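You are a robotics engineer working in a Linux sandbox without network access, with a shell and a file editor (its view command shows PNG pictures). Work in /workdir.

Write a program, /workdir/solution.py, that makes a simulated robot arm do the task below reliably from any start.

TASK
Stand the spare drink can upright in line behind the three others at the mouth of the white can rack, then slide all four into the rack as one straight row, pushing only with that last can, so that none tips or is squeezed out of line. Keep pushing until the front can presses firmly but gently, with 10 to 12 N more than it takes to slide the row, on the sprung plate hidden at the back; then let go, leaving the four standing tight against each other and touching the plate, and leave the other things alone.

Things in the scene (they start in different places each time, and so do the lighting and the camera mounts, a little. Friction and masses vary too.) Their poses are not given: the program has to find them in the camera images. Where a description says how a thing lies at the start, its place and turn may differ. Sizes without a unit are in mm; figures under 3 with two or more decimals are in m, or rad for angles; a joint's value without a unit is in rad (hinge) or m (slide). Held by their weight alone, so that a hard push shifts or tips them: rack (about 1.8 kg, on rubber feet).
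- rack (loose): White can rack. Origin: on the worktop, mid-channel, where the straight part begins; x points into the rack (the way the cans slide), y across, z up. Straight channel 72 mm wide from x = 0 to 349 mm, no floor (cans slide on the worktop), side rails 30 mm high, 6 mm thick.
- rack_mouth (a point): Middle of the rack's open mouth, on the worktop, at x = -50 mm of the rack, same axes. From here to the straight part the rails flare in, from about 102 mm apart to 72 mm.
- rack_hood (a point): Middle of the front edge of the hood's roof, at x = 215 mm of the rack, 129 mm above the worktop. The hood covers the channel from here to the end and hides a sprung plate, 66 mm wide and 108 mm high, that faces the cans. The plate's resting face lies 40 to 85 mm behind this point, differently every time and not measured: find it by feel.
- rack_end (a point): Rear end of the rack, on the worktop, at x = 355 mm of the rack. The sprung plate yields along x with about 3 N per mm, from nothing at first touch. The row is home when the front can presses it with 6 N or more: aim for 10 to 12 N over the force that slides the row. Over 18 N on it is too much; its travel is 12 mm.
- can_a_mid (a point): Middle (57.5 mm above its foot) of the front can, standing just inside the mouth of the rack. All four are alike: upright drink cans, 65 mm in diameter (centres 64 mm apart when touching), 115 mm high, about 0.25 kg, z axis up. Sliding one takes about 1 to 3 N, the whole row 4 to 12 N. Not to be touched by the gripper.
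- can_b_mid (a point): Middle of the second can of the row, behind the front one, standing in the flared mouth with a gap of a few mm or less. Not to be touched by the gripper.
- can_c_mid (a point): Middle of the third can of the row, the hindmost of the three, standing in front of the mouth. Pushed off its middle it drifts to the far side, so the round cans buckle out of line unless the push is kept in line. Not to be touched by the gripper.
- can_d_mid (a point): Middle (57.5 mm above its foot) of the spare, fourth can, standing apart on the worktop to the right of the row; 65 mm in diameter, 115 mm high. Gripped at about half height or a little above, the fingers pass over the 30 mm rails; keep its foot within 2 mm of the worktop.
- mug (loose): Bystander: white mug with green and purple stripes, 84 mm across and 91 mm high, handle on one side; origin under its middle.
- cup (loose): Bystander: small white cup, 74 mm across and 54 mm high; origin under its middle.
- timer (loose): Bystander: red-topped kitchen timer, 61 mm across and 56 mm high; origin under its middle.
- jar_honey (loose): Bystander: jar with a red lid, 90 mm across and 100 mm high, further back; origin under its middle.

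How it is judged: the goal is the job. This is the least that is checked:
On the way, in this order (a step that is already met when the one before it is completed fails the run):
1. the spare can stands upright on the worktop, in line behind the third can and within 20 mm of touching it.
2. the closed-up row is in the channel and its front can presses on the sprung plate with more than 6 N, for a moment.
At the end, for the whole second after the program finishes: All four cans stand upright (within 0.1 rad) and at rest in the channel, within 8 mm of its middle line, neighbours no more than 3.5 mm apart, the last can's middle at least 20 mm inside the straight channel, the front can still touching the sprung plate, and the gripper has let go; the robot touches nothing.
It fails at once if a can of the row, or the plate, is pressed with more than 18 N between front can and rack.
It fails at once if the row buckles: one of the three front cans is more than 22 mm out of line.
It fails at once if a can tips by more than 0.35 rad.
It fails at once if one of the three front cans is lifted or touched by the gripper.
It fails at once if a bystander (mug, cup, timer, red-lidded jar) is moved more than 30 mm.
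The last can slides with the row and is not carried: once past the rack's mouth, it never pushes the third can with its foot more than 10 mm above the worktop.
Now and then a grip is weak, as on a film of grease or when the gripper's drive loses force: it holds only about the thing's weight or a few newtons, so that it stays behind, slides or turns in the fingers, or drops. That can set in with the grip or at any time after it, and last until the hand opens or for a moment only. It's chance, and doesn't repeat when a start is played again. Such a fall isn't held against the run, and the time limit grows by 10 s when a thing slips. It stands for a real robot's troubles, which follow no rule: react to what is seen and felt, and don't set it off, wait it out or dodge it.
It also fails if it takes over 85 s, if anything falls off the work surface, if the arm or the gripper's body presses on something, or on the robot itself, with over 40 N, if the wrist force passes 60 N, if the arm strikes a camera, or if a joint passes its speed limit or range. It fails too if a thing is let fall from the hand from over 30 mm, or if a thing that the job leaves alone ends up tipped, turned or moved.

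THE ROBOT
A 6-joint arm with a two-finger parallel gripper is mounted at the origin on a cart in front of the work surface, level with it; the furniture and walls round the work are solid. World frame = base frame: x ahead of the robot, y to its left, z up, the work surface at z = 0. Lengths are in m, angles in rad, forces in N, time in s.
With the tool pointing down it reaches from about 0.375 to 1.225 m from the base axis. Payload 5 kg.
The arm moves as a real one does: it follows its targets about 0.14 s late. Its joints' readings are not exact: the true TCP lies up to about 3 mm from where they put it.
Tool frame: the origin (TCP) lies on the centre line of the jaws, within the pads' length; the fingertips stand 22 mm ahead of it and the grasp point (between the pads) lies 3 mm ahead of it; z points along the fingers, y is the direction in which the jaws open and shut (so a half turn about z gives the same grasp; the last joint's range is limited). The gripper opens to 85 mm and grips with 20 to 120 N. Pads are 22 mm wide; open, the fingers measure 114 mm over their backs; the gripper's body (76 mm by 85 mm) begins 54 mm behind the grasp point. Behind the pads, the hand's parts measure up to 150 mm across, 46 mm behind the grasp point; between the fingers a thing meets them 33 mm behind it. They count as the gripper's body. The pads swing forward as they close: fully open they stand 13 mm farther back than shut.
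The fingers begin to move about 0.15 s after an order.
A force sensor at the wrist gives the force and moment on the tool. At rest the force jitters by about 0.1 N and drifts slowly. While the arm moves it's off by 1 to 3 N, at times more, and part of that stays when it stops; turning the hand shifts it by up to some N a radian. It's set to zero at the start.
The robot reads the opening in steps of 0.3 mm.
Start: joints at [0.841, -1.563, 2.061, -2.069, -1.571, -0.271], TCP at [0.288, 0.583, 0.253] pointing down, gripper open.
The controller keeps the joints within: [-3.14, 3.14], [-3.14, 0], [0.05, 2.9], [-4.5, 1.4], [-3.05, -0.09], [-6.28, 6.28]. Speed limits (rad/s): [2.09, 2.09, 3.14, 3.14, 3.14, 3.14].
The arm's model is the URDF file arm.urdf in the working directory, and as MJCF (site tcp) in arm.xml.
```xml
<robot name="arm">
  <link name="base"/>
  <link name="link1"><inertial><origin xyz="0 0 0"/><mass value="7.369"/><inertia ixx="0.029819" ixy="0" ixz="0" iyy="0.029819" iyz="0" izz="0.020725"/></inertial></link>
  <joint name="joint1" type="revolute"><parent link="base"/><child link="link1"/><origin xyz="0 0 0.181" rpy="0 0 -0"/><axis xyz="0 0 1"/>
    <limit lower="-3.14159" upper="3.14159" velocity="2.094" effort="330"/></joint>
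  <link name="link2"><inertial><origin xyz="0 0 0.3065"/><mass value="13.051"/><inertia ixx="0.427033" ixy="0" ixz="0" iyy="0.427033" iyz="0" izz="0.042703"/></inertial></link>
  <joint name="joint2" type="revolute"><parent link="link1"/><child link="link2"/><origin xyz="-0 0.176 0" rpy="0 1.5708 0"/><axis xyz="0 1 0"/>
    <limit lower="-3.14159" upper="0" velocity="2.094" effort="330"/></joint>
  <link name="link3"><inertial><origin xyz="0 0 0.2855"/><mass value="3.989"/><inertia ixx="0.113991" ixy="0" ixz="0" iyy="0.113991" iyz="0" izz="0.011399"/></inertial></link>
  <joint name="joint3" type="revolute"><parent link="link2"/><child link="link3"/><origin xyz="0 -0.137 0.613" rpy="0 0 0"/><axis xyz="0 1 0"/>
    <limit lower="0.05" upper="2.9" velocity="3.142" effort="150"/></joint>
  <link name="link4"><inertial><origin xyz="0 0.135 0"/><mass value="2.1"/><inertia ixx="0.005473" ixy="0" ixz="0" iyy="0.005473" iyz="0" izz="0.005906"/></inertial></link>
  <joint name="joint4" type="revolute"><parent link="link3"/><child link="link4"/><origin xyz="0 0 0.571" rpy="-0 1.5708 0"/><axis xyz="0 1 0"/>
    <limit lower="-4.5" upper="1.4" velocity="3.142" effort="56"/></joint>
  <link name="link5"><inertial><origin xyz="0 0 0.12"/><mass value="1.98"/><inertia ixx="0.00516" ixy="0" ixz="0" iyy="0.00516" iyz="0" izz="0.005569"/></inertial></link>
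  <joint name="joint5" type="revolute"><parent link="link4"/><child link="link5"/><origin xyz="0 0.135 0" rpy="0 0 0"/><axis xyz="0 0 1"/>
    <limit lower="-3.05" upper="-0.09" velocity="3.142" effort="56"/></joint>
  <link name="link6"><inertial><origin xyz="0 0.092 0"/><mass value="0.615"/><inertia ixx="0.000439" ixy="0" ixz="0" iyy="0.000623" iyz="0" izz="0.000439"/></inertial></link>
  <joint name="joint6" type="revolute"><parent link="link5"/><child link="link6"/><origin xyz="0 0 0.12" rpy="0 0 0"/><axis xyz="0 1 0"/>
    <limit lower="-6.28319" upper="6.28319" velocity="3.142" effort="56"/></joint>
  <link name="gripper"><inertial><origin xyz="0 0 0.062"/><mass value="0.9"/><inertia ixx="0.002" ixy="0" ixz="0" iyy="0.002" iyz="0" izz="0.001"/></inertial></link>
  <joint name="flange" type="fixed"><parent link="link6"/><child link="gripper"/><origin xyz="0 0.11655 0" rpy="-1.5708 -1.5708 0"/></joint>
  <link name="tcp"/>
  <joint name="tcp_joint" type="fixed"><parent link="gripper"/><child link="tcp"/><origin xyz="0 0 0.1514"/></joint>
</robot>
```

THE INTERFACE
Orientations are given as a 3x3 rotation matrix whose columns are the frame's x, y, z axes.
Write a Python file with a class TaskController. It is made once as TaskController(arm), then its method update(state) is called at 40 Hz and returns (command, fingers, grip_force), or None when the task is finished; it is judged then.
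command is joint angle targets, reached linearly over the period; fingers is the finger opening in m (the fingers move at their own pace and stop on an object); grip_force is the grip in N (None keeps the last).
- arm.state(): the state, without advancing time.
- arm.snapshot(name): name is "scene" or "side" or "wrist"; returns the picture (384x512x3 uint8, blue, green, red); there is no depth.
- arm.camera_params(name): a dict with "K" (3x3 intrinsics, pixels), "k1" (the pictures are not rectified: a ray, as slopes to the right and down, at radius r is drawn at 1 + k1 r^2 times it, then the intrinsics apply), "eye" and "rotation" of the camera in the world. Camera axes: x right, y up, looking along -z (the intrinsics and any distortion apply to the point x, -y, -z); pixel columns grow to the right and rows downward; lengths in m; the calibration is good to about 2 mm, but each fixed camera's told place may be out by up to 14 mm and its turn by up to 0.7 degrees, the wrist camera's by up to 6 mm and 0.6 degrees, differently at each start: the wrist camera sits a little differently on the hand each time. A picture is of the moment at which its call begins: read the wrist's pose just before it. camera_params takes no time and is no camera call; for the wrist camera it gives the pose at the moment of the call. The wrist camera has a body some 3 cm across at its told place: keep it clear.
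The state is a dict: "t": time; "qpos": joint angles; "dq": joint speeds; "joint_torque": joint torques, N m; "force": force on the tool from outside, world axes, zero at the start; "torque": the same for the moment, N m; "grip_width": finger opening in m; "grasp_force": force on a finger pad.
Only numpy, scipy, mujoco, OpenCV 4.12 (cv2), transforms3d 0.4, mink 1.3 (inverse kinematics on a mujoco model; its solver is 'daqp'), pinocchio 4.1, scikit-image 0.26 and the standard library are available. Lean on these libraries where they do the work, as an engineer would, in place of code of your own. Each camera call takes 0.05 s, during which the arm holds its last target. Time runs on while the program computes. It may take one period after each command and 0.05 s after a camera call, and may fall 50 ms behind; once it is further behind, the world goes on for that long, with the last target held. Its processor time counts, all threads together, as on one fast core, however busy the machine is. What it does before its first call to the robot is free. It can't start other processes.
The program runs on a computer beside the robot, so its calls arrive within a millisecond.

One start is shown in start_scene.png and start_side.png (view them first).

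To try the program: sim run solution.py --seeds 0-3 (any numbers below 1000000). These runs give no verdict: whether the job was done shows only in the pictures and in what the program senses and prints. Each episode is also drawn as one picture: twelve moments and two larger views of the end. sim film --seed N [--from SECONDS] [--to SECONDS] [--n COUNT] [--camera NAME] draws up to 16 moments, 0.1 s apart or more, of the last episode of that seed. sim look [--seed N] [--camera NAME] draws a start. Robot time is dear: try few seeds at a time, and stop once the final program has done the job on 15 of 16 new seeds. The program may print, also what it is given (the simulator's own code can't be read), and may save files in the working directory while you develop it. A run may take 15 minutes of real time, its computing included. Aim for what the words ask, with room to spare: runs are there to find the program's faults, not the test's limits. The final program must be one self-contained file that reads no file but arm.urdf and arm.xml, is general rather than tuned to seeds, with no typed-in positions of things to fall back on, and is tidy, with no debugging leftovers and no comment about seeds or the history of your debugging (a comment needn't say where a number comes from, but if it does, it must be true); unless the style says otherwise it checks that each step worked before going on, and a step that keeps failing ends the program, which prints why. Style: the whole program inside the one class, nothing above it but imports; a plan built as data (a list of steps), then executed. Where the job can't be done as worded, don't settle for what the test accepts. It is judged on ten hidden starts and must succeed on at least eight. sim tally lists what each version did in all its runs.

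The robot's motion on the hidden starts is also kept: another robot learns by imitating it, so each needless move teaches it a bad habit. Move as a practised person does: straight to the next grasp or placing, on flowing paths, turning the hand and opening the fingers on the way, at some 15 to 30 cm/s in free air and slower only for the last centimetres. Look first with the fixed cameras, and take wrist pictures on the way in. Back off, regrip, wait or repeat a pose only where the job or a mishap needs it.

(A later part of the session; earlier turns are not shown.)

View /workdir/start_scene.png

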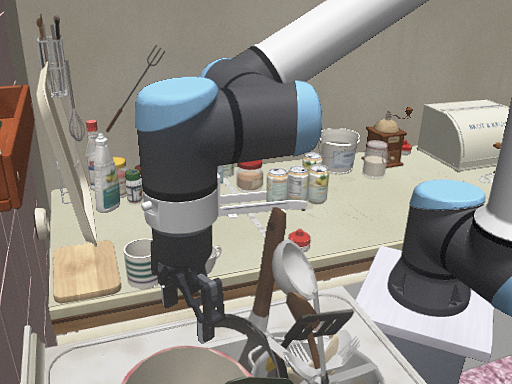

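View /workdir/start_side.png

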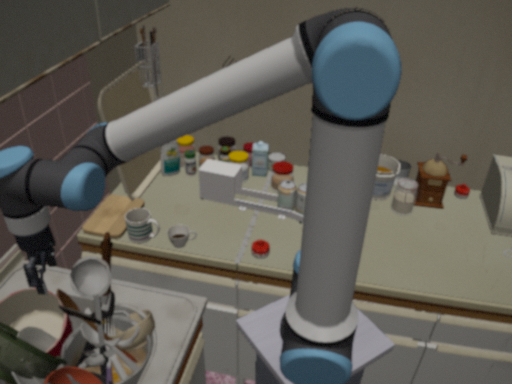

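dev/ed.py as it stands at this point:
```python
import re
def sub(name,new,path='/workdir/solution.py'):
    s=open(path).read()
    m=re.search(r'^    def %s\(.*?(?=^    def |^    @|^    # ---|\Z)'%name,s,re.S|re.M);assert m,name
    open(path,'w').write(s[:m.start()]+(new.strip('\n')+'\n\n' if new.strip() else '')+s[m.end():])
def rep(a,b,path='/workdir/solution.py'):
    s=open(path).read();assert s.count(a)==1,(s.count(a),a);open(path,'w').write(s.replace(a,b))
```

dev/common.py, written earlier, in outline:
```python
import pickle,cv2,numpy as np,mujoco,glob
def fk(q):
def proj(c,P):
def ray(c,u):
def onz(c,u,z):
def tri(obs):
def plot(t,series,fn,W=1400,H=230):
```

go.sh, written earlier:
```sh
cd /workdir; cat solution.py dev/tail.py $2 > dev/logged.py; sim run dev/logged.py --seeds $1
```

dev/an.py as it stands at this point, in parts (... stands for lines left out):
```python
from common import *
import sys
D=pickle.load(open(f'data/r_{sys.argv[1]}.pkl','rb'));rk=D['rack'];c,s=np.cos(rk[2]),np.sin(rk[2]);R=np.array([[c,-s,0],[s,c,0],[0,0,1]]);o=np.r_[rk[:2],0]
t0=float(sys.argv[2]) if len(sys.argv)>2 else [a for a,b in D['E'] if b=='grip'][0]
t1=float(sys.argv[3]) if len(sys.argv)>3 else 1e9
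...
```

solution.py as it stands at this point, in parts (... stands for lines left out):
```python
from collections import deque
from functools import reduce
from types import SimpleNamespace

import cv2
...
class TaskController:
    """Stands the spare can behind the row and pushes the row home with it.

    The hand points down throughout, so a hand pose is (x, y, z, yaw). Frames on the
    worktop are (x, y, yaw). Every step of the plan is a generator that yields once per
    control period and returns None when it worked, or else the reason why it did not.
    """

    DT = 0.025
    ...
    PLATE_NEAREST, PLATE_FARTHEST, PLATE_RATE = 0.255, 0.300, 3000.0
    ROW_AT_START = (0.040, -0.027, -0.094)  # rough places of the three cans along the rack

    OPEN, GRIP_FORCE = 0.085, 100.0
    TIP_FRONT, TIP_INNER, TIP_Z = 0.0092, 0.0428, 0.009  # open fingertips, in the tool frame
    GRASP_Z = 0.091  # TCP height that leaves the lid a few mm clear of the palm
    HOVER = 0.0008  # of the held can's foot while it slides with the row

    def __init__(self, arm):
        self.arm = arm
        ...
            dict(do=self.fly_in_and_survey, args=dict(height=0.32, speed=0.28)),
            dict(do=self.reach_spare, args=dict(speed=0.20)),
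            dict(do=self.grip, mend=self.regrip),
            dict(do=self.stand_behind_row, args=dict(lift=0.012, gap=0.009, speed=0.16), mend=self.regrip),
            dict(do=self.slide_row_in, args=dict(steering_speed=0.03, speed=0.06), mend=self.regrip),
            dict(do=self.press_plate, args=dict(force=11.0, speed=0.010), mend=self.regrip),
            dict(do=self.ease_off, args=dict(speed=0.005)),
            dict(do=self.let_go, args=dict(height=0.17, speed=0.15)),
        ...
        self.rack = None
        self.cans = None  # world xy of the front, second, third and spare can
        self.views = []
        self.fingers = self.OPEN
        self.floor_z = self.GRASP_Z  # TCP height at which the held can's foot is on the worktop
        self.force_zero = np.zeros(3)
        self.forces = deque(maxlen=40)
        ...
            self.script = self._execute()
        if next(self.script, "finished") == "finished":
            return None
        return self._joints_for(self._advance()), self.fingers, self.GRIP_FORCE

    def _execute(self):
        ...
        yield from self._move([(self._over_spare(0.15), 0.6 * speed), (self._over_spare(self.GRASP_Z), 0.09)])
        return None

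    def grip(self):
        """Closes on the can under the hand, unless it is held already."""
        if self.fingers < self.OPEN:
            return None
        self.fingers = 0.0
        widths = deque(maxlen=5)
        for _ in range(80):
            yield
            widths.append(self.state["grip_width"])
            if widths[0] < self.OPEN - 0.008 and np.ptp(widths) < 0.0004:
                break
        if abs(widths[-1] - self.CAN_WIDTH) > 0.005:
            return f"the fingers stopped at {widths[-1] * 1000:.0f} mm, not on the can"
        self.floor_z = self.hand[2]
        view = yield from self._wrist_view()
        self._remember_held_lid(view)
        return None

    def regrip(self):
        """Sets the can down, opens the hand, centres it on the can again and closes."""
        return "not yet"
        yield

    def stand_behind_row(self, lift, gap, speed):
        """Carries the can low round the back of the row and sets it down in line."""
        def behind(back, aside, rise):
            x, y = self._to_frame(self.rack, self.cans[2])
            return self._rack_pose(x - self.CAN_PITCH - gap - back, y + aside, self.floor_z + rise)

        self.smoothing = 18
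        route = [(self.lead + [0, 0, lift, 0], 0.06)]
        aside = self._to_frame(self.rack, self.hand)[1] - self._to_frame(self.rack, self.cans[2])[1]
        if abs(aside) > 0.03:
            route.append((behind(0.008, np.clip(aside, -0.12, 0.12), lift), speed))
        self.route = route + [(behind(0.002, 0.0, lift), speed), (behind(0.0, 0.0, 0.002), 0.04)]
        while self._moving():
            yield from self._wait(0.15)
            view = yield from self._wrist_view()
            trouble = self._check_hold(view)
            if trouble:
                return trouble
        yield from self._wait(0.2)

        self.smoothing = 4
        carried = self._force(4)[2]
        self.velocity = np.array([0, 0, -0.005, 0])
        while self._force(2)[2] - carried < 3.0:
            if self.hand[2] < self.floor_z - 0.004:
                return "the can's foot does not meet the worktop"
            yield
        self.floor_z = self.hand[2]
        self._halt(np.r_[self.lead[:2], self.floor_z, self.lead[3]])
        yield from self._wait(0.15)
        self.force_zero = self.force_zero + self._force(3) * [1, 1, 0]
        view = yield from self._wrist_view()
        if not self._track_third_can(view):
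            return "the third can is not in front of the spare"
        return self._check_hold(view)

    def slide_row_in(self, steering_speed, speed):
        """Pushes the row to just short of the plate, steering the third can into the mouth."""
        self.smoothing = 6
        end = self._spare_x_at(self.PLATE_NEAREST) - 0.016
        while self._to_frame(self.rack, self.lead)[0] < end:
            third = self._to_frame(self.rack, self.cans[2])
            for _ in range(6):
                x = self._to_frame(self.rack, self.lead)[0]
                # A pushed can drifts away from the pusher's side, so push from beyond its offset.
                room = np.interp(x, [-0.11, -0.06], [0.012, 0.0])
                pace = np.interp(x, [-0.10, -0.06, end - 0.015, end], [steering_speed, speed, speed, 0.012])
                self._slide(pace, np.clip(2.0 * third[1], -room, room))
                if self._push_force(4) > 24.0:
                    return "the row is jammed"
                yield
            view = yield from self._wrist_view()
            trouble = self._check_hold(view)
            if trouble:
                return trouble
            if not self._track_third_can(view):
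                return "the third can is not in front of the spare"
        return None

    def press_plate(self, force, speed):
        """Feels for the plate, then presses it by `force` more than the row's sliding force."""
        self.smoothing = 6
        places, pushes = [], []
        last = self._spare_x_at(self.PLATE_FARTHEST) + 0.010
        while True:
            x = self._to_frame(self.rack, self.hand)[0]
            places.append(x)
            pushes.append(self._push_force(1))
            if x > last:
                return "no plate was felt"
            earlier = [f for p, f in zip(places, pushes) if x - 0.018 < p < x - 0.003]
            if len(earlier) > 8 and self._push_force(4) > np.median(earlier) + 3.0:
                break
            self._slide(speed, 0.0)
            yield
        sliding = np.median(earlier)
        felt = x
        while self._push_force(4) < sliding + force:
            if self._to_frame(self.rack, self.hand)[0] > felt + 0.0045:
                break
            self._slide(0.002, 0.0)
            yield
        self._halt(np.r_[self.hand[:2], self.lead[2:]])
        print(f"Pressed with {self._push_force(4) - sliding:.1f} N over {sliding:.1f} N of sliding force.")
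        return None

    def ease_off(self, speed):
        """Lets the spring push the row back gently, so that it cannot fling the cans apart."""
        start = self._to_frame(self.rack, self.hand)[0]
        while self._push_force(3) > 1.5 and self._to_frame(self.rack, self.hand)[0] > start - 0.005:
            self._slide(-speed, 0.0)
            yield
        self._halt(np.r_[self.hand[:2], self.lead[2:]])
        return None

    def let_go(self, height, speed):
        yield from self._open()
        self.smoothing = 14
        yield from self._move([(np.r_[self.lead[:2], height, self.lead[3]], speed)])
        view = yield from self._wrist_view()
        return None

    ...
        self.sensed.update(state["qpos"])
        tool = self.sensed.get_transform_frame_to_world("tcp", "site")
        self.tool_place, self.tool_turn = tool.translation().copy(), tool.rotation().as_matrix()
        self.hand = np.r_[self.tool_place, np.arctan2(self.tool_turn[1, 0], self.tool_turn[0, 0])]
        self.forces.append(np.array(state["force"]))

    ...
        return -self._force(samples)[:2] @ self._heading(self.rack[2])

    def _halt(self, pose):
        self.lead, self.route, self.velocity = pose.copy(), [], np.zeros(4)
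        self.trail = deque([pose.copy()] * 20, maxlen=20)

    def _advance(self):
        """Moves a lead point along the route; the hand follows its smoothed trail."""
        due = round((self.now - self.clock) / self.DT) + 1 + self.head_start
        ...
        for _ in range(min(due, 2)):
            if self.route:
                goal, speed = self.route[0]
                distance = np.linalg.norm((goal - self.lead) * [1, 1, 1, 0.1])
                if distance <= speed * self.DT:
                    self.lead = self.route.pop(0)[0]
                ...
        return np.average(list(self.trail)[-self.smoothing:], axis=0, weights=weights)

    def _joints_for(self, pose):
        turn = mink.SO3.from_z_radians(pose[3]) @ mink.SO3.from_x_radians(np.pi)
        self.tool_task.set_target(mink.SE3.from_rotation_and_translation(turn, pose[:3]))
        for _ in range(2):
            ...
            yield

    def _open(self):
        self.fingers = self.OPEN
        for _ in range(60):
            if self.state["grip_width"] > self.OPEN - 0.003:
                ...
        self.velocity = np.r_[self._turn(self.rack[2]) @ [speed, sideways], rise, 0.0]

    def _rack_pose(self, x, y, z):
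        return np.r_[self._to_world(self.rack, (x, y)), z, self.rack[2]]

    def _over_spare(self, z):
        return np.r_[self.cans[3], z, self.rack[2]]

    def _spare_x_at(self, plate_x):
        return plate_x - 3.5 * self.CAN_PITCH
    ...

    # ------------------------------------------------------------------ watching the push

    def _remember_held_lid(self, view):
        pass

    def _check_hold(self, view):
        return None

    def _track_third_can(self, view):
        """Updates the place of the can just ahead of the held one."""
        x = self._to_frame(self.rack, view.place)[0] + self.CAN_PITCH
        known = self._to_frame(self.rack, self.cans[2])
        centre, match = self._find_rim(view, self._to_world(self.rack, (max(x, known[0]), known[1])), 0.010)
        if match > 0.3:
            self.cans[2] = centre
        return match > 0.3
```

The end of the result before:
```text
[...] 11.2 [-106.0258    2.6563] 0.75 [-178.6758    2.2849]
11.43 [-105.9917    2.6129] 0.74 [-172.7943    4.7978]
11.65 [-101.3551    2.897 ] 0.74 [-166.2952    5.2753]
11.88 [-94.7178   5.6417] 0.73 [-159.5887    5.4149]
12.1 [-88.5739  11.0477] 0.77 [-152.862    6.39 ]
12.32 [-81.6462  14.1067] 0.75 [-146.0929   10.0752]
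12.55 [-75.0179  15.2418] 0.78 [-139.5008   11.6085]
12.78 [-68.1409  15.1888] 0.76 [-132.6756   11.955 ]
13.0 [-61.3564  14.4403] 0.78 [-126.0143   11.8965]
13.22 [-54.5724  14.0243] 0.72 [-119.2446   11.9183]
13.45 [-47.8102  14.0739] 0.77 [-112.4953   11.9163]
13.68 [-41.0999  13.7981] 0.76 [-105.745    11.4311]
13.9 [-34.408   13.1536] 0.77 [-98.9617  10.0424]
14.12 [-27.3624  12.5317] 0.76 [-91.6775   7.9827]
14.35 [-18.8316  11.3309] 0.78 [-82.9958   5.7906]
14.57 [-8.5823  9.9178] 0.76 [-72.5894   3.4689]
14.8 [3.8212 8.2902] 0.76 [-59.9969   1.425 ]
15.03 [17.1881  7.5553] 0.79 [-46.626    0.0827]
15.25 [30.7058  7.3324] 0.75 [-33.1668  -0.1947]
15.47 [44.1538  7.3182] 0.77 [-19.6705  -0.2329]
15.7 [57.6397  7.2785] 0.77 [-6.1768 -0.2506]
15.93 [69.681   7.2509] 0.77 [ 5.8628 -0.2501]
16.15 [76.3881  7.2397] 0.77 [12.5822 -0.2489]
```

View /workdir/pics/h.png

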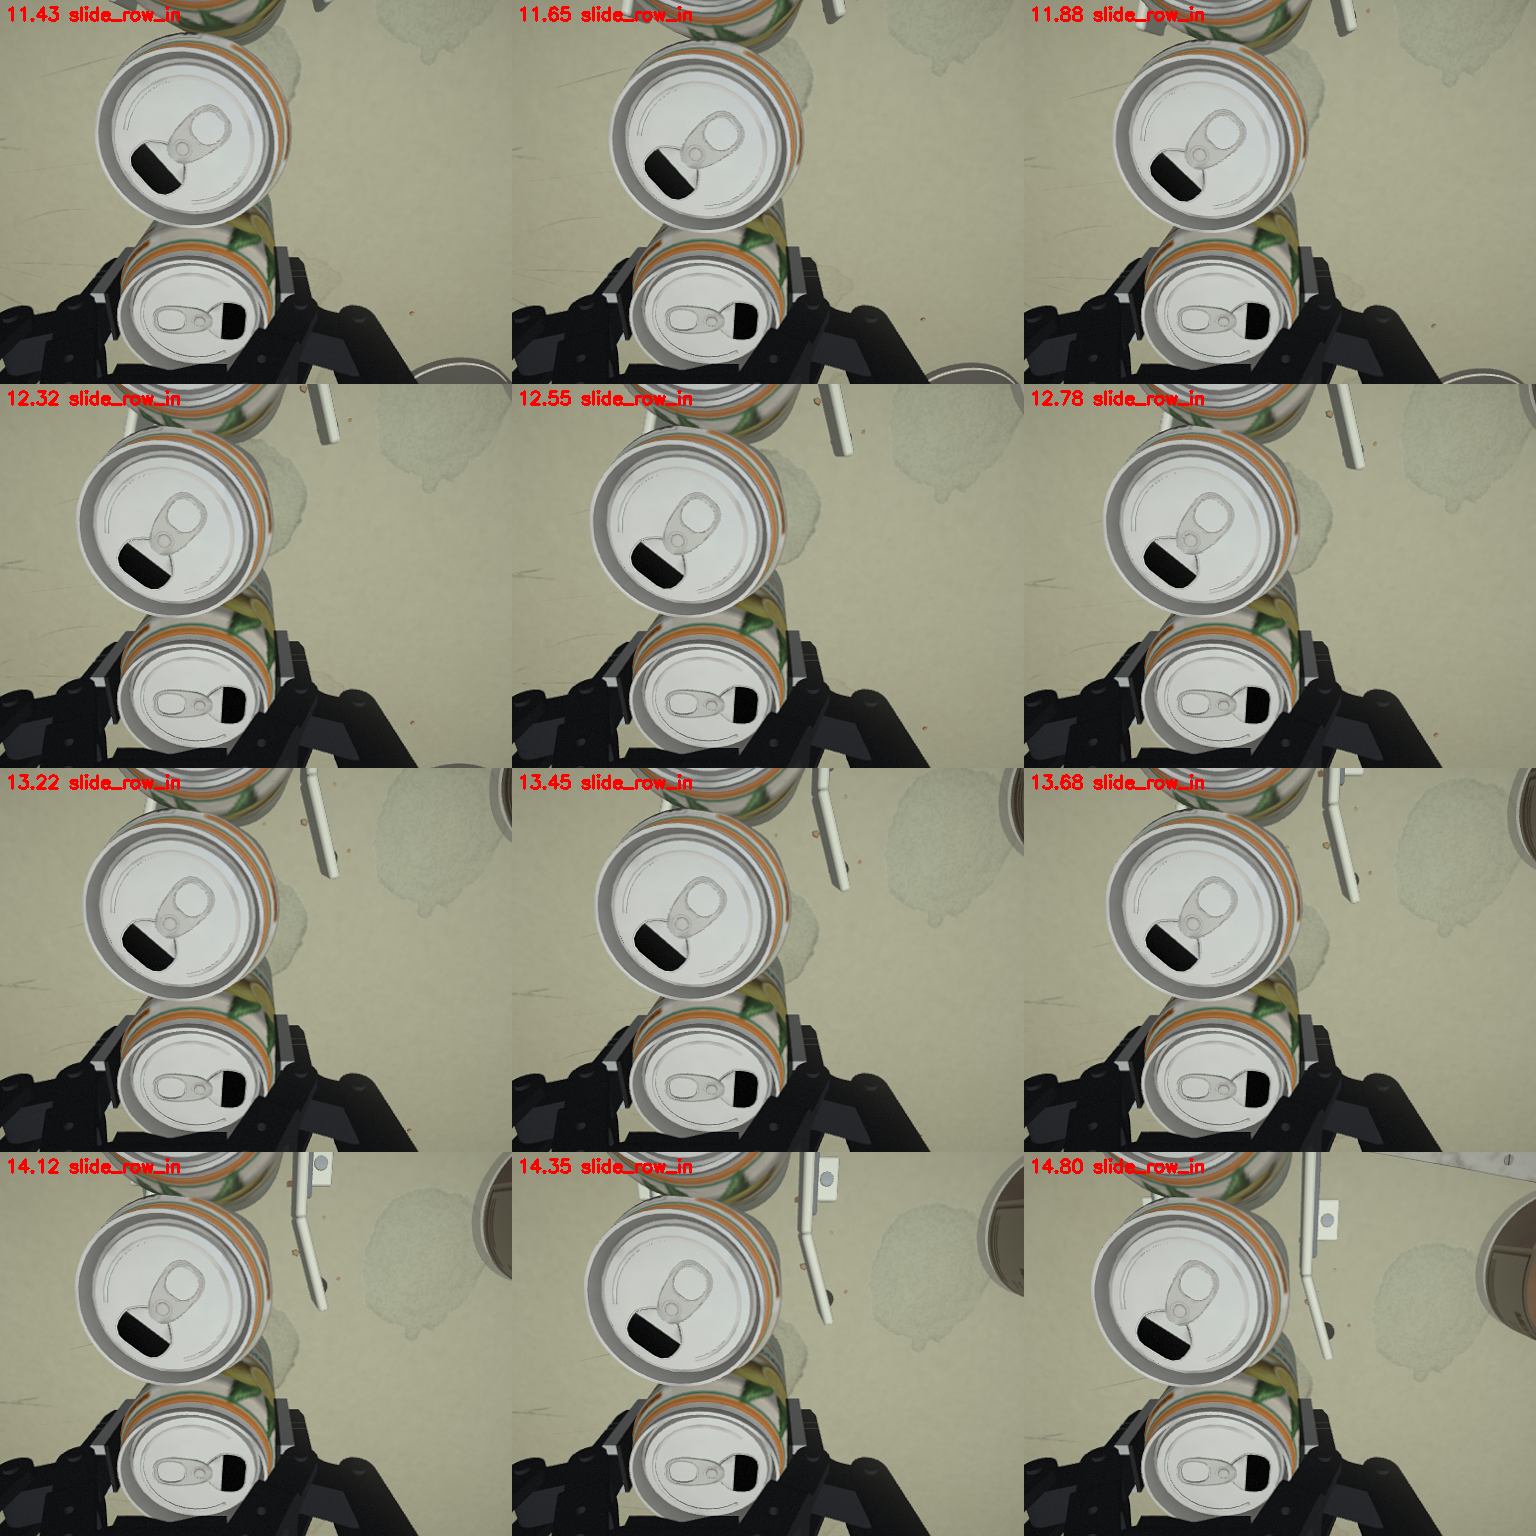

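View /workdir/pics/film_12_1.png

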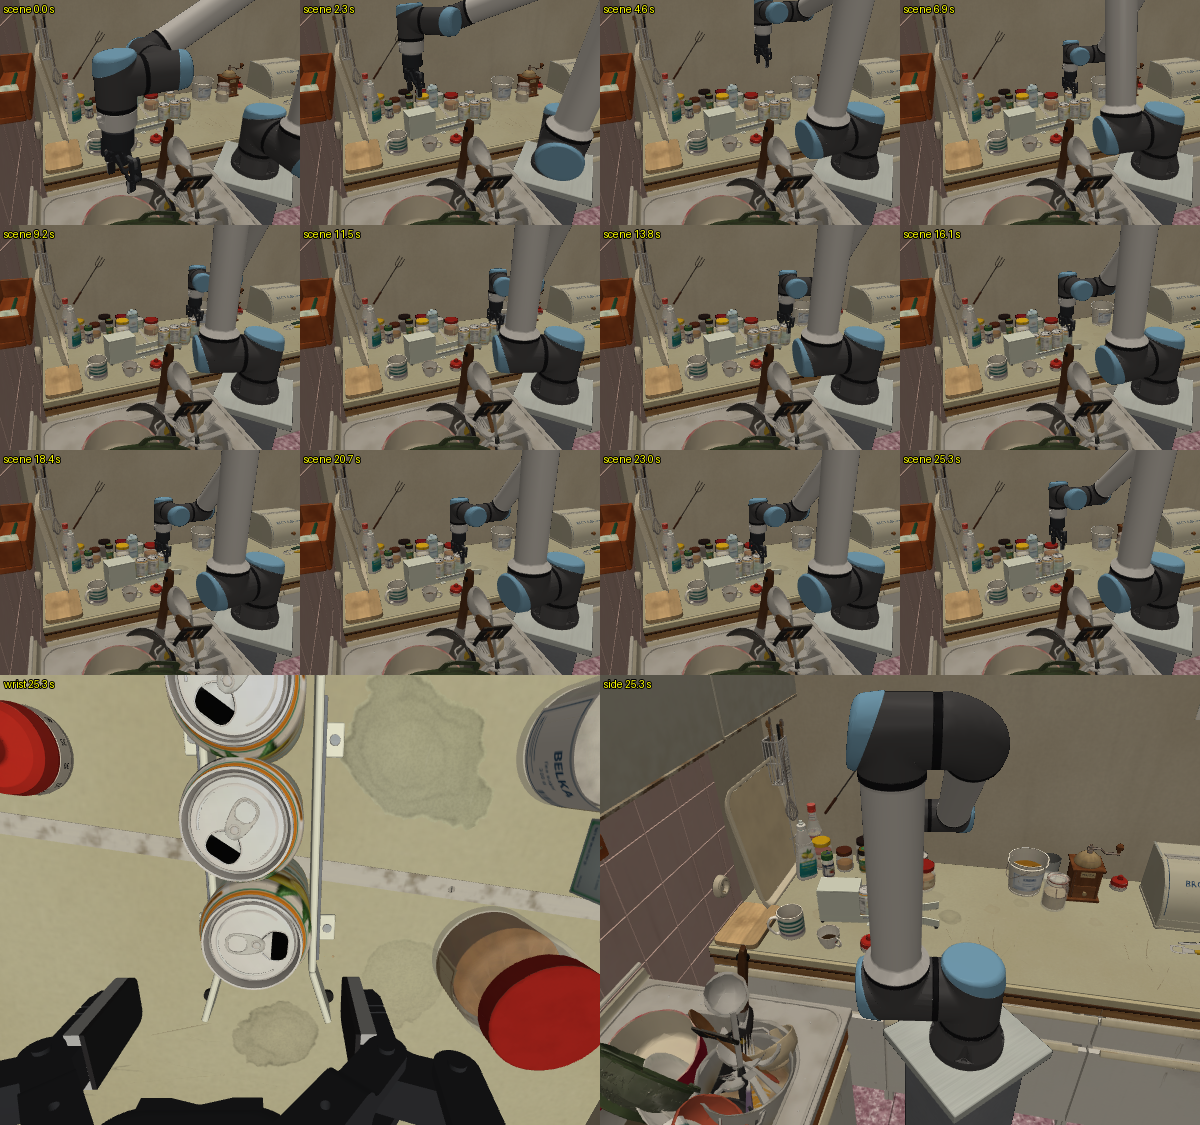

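```bash
cd /workdir; cat > dev/e3.py <<'E'
from ed import *
rep('''    The hand points down throughout, so a hand pose is (x, y, z, yaw). Frames on the
    worktop are (x, y, yaw). Every step of the plan is a generator that yields once per
    control period and returns None when it worked, or else the reason why it did not.
''','''    The hand points down throughout, so a hand pose is (x, y, z, yaw, lean), where a small
    lean sends the fingertips forward. Frames on the worktop are (x, y, yaw). Every step
    of the plan is a generator that yields once per control period and returns None when
    it worked, or else the reason why it did not.
''')
rep('OPEN, GRIP_FORCE = 0.085, 100.0','OPEN, LIGHT_GRIP, FIRM_GRIP = 0.085, 30.0, 100.0')
rep('''    HOVER = 0.0008  # of the held can's foot while it slides with the row
''','''    HOVER = (0.0008, 0.0018)  # range of the held can's foot above the worktop while it slides
    LEAN = 0.02  # the held can's foot leads, so that it pushes low and the row stays flat
''')
rep('''        self.fingers = self.OPEN
        self.floor_z''','''        self.fingertips = None
        self.fingers, self.grip_force = self.OPEN, self.LIGHT_GRIP
        self.held_lid = None  # where the held can's lid belongs, seen from the hand
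        self.weight = 0.0
        self.sliding = deque(maxlen=50)  # forces felt while the row slid freely
        self.floor_z''')
rep('self.fingers, self.GRIP_FORCE','self.fingers, self.grip_force')
rep("self.tool_turn[0, 0])]","self.tool_turn[0, 0]), self.tool_turn[2, 0]]")
rep('np.zeros(4)','np.zeros(5)')
rep('[1, 1, 1, 0.1]','[1, 1, 1, 0.1, 0.1]')
rep('mink.SO3.from_z_radians(pose[3]) @ mink.SO3.from_x_radians(np.pi)','mink.SO3.from_rpy_radians(np.pi, -pose[4], pose[3])')
rep('z, self.rack[2]]\n\n    def _over','z, self.rack[2], 0.0]\n\n    def _over')
rep('self.cans[3], z, self.rack[2]]','self.cans[3], z, self.rack[2], 0.0]')
sub('grip','''
    def grip(self):
        """Closes lightly on the can under the hand, unless it is held already."""
        if self.held_lid is not None:
            return None
        self.force_zero = self._force(3) + self.force_zero
        self.fingers = self.CAN_WIDTH + 0.004
        for _ in range(40):
            yield
            self.fingers = max(self.fingers - 0.001, 0.0)
            if self.state["grasp_force"] > 0.5 * self.LIGHT_GRIP:
                break
        width = self.state["grip_width"]
        if abs(width - self.CAN_WIDTH) > 0.005:
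            return f"the fingers stopped at {width * 1000:.0f} mm, not on the can"
        self.fingers, self.floor_z = 0.0, self.hand[2]
        lid, match = self._find_held_lid((yield from self._wrist_view()), (0, 0))
        if match < 0.3 or np.linalg.norm(lid) > 0.005:
            return "the can is not in the middle of the fingers"
        self.held_lid = lid
        return None
''')
sub('regrip','''
    def regrip(self):
        """Lets the can stand, centres the open hand on it and closes again."""
        self._stop()
        yield from self.ease_off(speed=0.01)
        yield from self._open()
        yield from self._wait(0.3)
        self.smoothing = 10
        for height in (self.lead[2], self.GRASP_Z + 0.06):
            yield from self._move([(np.r_[self.lead[:2], height, self.lead[3], 0.0], 0.12)])
            centre, match = self._find_rim((yield from self._wrist_view()), self.hand[:2], 0.035)
            if match > 0.4:
                break
        else:
            return "the spare can no longer stands under the hand"
        self.cans[3] = centre
        yield from self._move([(self._over_spare(height), 0.08), (self._over_spare(self.GRASP_Z), 0.08)])
        return (yield from self.grip())
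''')
sub('stand_behind_row','''
    def stand_behind_row(self, lift, gap, speed):
        """Carries the can low round the back of the row and sets it down in line."""
        def behind(back, aside, rise):
            x, y = self._to_frame(self.rack, self.cans[2])
            return self._rack_pose(x - self.CAN_PITCH - gap - back, y + aside, self.floor_z + rise)

        self.smoothing = 16
        self.route = [(self.lead + [0, 0, lift, 0, 0], 0.06)]
        aside = self._to_frame(self.rack, self.hand)[1] - self._to_frame(self.rack, self.cans[2])[1]
        if abs(aside) > 0.03:
            self.route.append((behind(0.006, np.clip(aside, -0.12, 0.12), lift), speed))
        self.route += [(behind(0.0, 0.0, 0.008), speed), (behind(0.0, 0.0, 0.0012), 0.04)]
        while self.route:
            yield from self._wait(0.2)
            self._firm_up()
            trouble = self._check_hold((yield from self._wrist_view()))
            if trouble:
                return trouble
        yield from self._move([])

        self.smoothing = 2
        carried = self._force(4)
        self.weight = float(np.clip(-carried[2], 2.0, 3.0))
        self.force_zero = self.force_zero + carried
        self.velocity = np.array([0, 0, -0.003, 0, 0])
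        while self._force(1)[2] < 2.0:
            if self.hand[2] < self.floor_z - 0.003:
                return "the can's foot does not meet the worktop"
            yield
        self.floor_z = self.hand[2]
        self._halt(np.r_[self.lead[:2], self.floor_z, self.lead[3:]])
        yield from self._wait(0.15)
        view = yield from self._wrist_view()
        return self._check_hold(view) or self._track_third_can(view)
''')
sub('slide_row_in','''
    def slide_row_in(self, steering_speed, speed):
        """Pushes the row to just short of the plate, steering the third can into the mouth."""
        yield from self._start_sliding()
        end = self._spare_x_at(self.PLATE_NEAREST) - 0.020
        while self._to_frame(self.rack, self.lead)[0] < end:
            third = self._to_frame(self.rack, self.cans[2])
            for _ in range(5):
                x = self._to_frame(self.rack, self.lead)[0]
                # A pushed can drifts away from the pusher's side, so push from beyond its offset.
                room = np.interp(x, [-0.11, -0.06], [0.014, 0.0])
                pace = np.interp(x, [-0.08, -0.05, end - 0.010, end], [steering_speed, speed, speed, 0.012])
                self._slide(pace, np.clip(2.0 * third[1], -room, room))
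                if self._push_force(4) > 28.0:
                    return "the row is jammed"
                yield
            view = yield from self._wrist_view()
            trouble = self._check_hold(view) or self._track_third_can(view)
            if trouble:
                return trouble
        return None
''')
sub('press_plate','''
    def press_plate(self, force, speed):
        """Feels for the plate, then presses it by `force` more than it takes to slide the row."""
        yield from self._start_sliding()
        felt = []
        touch = self._to_frame(self.rack, self.hand)[0]
        for tick in count(1):
            x = self._to_frame(self.rack, self.hand)[0]
            pressing = self._plate_force()
            if pressing < 1.0:
                touch = x - max(pressing, 0.0) / self.PLATE_RATE
                felt.append(self._push_force(1) / self._load_on_worktop(1))
            if pressing >= force:
                break
            if x > self._spare_x_at(self.PLATE_FARTHEST) + 0.012:
                return "no plate was felt"
            self._slide(np.interp(pressing, [1.0, 4.0], [speed, 0.0015]), 0.0)
            if tick % 12:
                yield
                continue
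            trouble = self._check_hold((yield from self._wrist_view()))
            if trouble:
                return trouble
            self.sliding.extend(felt)
            felt.clear()
        self._stop()
        print(f"Pressed the plate with {pressing:.1f} N, {(x - touch) * 1000:.1f} mm past the first touch.")
        return None

    def _plate_force(self):
        """The push beyond what slides the row; zero until that is known."""
        if len(self.sliding) < 12:
            return 0.0
        return self._push_force(3) - np.median(self.sliding) * self._load_on_worktop(3)

    def _load_on_worktop(self, samples):
        """The three cans' weight and the downward drag of the held can on them."""
        return 3 * self.weight + max(self._force(samples)[2], -self.weight)
''')
sub('ease_off','''
    def ease_off(self, speed):
        """Lets the spring push the row back gently, so that it cannot fling the cans apart."""
        start = self._to_frame(self.rack, self.hand)[0]
        while self._push_force(3) > 2.0 and self._to_frame(self.rack, self.hand)[0] > start - 0.005:
            self.velocity = np.r_[-speed * self._heading(self.rack[2]), 0, 0, 0]
            yield
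        self._stop()
        return None
''')
rep("height, self.lead[3]], speed)])\n        view","height, self.lead[3], 0.0], speed)])\n        view")
rep('''        self.fingers = self.OPEN
        for _ in range(60)''','''        self.fingers, self.grip_force, self.held_lid = self.OPEN, self.LIGHT_GRIP, None
        for _ in range(60)''')
sub('_slide','''
    def _firm_up(self):
        """Only with the can in the air: squeezing harder swings the pads toward the worktop."""
        if self.hand[2] > self.floor_z + 0.0005:
            self.grip_force = self.FIRM_GRIP

    def _start_sliding(self):
        """Takes the standing can just off the worktop, with its foot leading."""
        self.smoothing = 6
        if self.lead[4] < self.LEAN:
            rise = self.floor_z + self.HOVER[0] + self.LEAN * self.CAN_WIDTH / 2
            self.route = [(np.r_[self.lead[:2], rise, self.lead[3], self.LEAN], 0.015)]
            while self.route:
                yield

    def _slide(self, speed, y):
        """Sets the velocity along the rack, closing in on offset y and yielding to vertical drag."""
        self._firm_up()
        sideways = np.clip(8.0 * (y - self._to_frame(self.rack, self.lead)[1]), -0.02, 0.02)
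        foot = self.lead[2] - self.floor_z - self.LEAN * self.CAN_WIDTH / 2
        rise = np.clip(3e-5 * (self._force(2)[2] - 1.5), *(5.0 * (np.array(self.HOVER) - foot)))
        self.velocity = np.r_[self._turn(self.rack[2]) @ [speed, sideways], rise, 0, 0]
''')
rep('''    def _advance(self):''','''    def _stop(self):
        self._halt(np.r_[self.hand[:2], self.trail[-self.smoothing][2:]])

    def _advance(self):''')
sub('_remember_held_lid','''
    def _find_held_lid(self, view, guess):
        return self._find_rim(self._in_hand(view), guess, 0.008, self.CAN_HEIGHT - self.GRASP_Z)
''')
sub('_check_hold','''
    def _check_hold(self, view):
        lid, match = self._find_held_lid(view, self.held_lid)
        if match < 0.3 or np.any(np.abs(lid - self.held_lid) > [0.002, 0.004]):
            return "the can has slipped in the fingers"
        return None
''')
sub('_track_third_can','''
    def _track_third_can(self, view):
        """Updates the place of the can just ahead of the held one."""
        x = self._to_frame(self.rack, view.place)[0] + self.CAN_PITCH
        known = self._to_frame(self.rack, self.cans[2])
        centre, match = self._find_rim(view, self._to_world(self.rack, (max(x, known[0]), known[1])), 0.012)
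        if match < 0.3:
            return "the third can is not in front of the spare"
        self.cans[2] = centre
        return None
''')
rep('from types','from itertools import count\nfrom types')
rep('steering_speed=0.03, speed=0.06','steering_speed=0.03, speed=0.055')
E
cd dev; python e3.py; cat > rims.py <<'E'
from common import *
import sys
D=pickle.load(open(f'data/r_{sys.argv[1]}.pkl','rb'));rk=D['rack'];c,s=np.cos(rk[2]),np.sin(rk[2]);R=np.array([[c,-s],[s,c]])
np.set_printoptions(precision=1,floatmode='fixed')
t0=[a for a,b in D['E'] if b=='grip'][0]
print(([l for l in D['L'] if l['t']>t0][0]['cans']-rk[:2])@R*1e3);last=0
for t,st,a,r in D['R']:
    if t>t0:
        if t!=last: print(f'\n{t:.2f} {st[:6]}',([v for v in D['V'] if v['t']==t][0]['place'][:2]-rk[:2])@R*1e3,end=' ');last=t
        print(r[0]*1e3 if np.linalg.norm(r[0])<.1 else (r[0]-rk[:2])@R*1e3,f'{r[1]:.2f}',end=' ')
print()
E
cd ..; bash dev/go.sh 0-1; python dev/rims.py 1281; python dev/an.py 3244; cp pics/g.png pics/g2.png; python dev/an.py 1281
```

View /workdir/pics/g.png

View /workdir/pics/g2.png

```text
seed 0: ran (27.06 s, 0.48 s of it while the program computed)
  peaks (forces smoothed over 0.04 s; joint_speed as a share of its limit): {'wrist_N': 24.59, 'joint_speed': 0.22}
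  printed:
    7.6 s, grip: the can is not in the middle of the fingers
    Pressed the plate with 11.1 N, 3.3 mm past the first touch.
    Done: the row is home.
    key 3244 [(0.0, 'find_rack_roughly'), (0.3, 'fly_in_and_survey'), (4.3, 'reach_spare'), (7.2, 'grip'), (7.6, 'regrip'), (9.0, 'grip'), (9.0, 'stand_behind_row'), (12.1, 'slide_row_in'), (17.7, 'press_plate'), (23.7, 'ease_off'), (24.1, 'let_go')]
seed 1: ran (25.64 s, 0.07 s of it while the program computed)
  peaks (forces smoothed over 0.04 s; joint_speed as a share of its limit): {'wrist_N': 18.65, 'joint_speed': 0.24}
  printed:
    Pressed the plate with 11.0 N, 3.7 mm past the first touch.
    Done: the row is home.
    key 1281 [(0.0, 'find_rack_roughly'), (0.2, 'fly_in_and_survey'), (4.6, 'reach_spare'), (6.8, 'grip'), (7.2, 'stand_behind_row'), (10.0, 'slide_row_in'), (15.6, 'press_plate'), (22.4, 'ease_off'), (23.0, 'let_go')]
seed 0 drawn, picture: /workdir/pics/film_14_0.png
seed 1 drawn, picture: /workdir/pics/film_14_1.png
2 run
[[  27.5   -0.0]
 [ -39.1   -2.1]
 [-106.7    1.6]
 [ -94.8 -143.6]]

7.24 grip [ -94.8 -143.7] [-0.5  0.2] 0.41 
7.52 stand_ [ -94.7 -143.4] [-0.4  0.1] 0.41 
7.79 stand_ [-101.5 -141.6] [-0.1 -0.0] 0.41 
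8.07 stand_ [-137.5 -131.7] [-0.2 -0.0] 0.41 
8.34 stand_ [-175.6 -117.6] [-0.2 -0.0] 0.41 
8.62 stand_ [-183.6  -81.9] [-0.1  0.0] 0.41 
8.89 stand_ [-181.7  -38.2] [-0.1  0.0] 0.41 
9.17 stand_ [-179.8   -3.5] [-0.1  0.0] 0.42 
10.04 stand_ [-179.7    1.7] [-0.2  0.0] 0.41 [-106.0    2.7] 0.74 
10.39 slide_ [-179.3    1.9] [-0.2 -0.0] 0.41 [-106.0    2.7] 0.75 
10.59 slide_ [-175.0    4.3] [-0.1 -0.0] 0.41 [-106.0    2.6] 0.73 
10.79 slide_ [-169.2    5.3] [-0.0 -0.0] 0.42 [-103.6    2.7] 0.71 
10.99 slide_ [-163.3    5.4] [-0.0  0.0] 0.42 [-97.7   7.4] 0.73 
11.19 slide_ [-157.4    5.8] [0.1 0.0] 0.41 [-92.8  11.3] 0.72 
11.39 slide_ [-151.4    9.0] [0.1 0.0] 0.41 [-86.6  13.9] 0.74 
11.59 slide_ [-145.5   12.4] [0.1 0.0] 0.40 [-80.7  16.0] 0.73 
11.79 slide_ [-139.4   13.8] [0.1 0.0] 0.41 [-74.3  16.4] 0.73 
11.99 slide_ [-133.5   13.9] [0.1 0.0] 0.40 [-68.6  16.1] 0.75 
12.19 slide_ [-127.5   14.0] [0.1 0.0] 0.40 [-62.4  14.9] 0.73 
12.39 slide_ [-121.5   14.0] [0.1 0.0] 0.40 [-56.4  14.7] 0.70 
12.59 slide_ [-115.5   14.0] [0.1 0.0] 0.40 [-50.4  14.7] 0.73 
12.79 slide_ [-109.5   13.9] [0.1 0.0] 0.41 [-44.4  14.7] 0.72 
12.99 slide_ [-103.5   13.0] [0.1 0.0] 0.40 [-38.4  14.2] 0.76 
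13.19 slide_ [-97.7  11.1] [ 0.2 -0.0] 0.39 [-33.0  13.5] 0.76 
13.39 slide_ [-91.8   9.3] [ 0.2 -0.0] 0.39 [-27.3  13.3] 0.74 
13.59 slide_ [-85.8   7.6] [ 0.2 -0.0] 0.39 [-21.4  12.5] 0.74 
13.79 slide_ [-79.7   5.9] [ 0.2 -0.0] 0.39 [-15.5  11.3] 0.76 
13.99 slide_ [-73.1   4.2] [ 0.2 -0.0] 0.39 [-9.0 10.0] 0.76 
14.19 slide_ [-65.3   2.5] [0.1 0.0] 0.40 [-1.2  9.0] 0.76 
14.39 slide_ [-56.1   0.7] [0.1 0.0] 0.41 [8.0 7.5] 0.72 
14.59 slide_ [-45.6  -0.0] [0.1 0.0] 0.40 [18.5  6.7] 0.75 
14.79 slide_ [-34.7  -0.1] [0.1 0.0] 0.40 [29.4  6.6] 0.75 
14.99 slide_ [-23.6  -0.1] [0.1 0.0] 0.40 [40.5  6.6] 0.77 
15.19 slide_ [-12.6  -0.1] [0.1 0.0] 0.41 [51.5  6.6] 0.77 
15.39 slide_ [-1.7 -0.1] [0.1 0.0] 0.40 [62.4  6.6] 0.78 
15.59 slide_ [ 6.8 -0.1] [0.1 0.0] 0.41 [70.9  6.6] 0.78 
15.94 press_ [12.7 -0.1] [0.1 0.0] 0.41 
16.29 press_ [16.2 -0.1] [0.1 0.0] 0.41 
16.64 press_ [19.7 -0.1] [0.1 0.0] 0.41 
16.99 press_ [23.2 -0.1] [0.1 0.0] 0.41 
17.34 press_ [26.7 -0.1] [0.1 0.0] 0.41 
17.69 press_ [30.2 -0.1] [0.1 0.0] 0.40 
18.04 press_ [33.7 -0.1] [0.1 0.0] 0.41 
18.39 press_ [37.2 -0.0] [0.1 0.0] 0.41 
18.74 press_ [40.7 -0.0] [0.1 0.0] 0.41 
19.09 press_ [44.2 -0.0] [0.1 0.0] 0.40 
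19.44 press_ [47.7 -0.0] [0.1 0.0] 0.41 
19.79 press_ [51.2 -0.0] [0.1 0.0] 0.41 
20.14 press_ [54.7 -0.0] [0.1 0.0] 0.40 
20.49 press_ [58.2 -0.0] [0.1 0.0] 0.41 
20.84 press_ [61.7 -0.0] [0.1 0.0] 0.41 
21.19 press_ [65.2 -0.0] [0.1 0.0] 0.41 
21.54 press_ [68.6 -0.1] [0.2 0.0] 0.39 
21.89 press_ [70.8 -0.2] [0.2 0.0] 0.39 
22.24 press_ [71.3 -0.2] [0.1 0.0] 0.39 
[  3.6311  -5.042    1.913  -11.4536   3.3386  -7.2654] [ 0.4713 -0.1078  0.6347] 0.09097128049705591 [(0.0, 324), (4.2, 51), (5.5, 62), (5.6, 75)]
[ 3.1627  1.8081  1.7374 -3.9307 -2.4353 -7.7288] [ 0.4831 -0.2181  0.9325] 0.09121387970324793 [(0.0, 313), (3.9, 56), (5.1, 53), (5.2, 57), (11.1, 72)]
```

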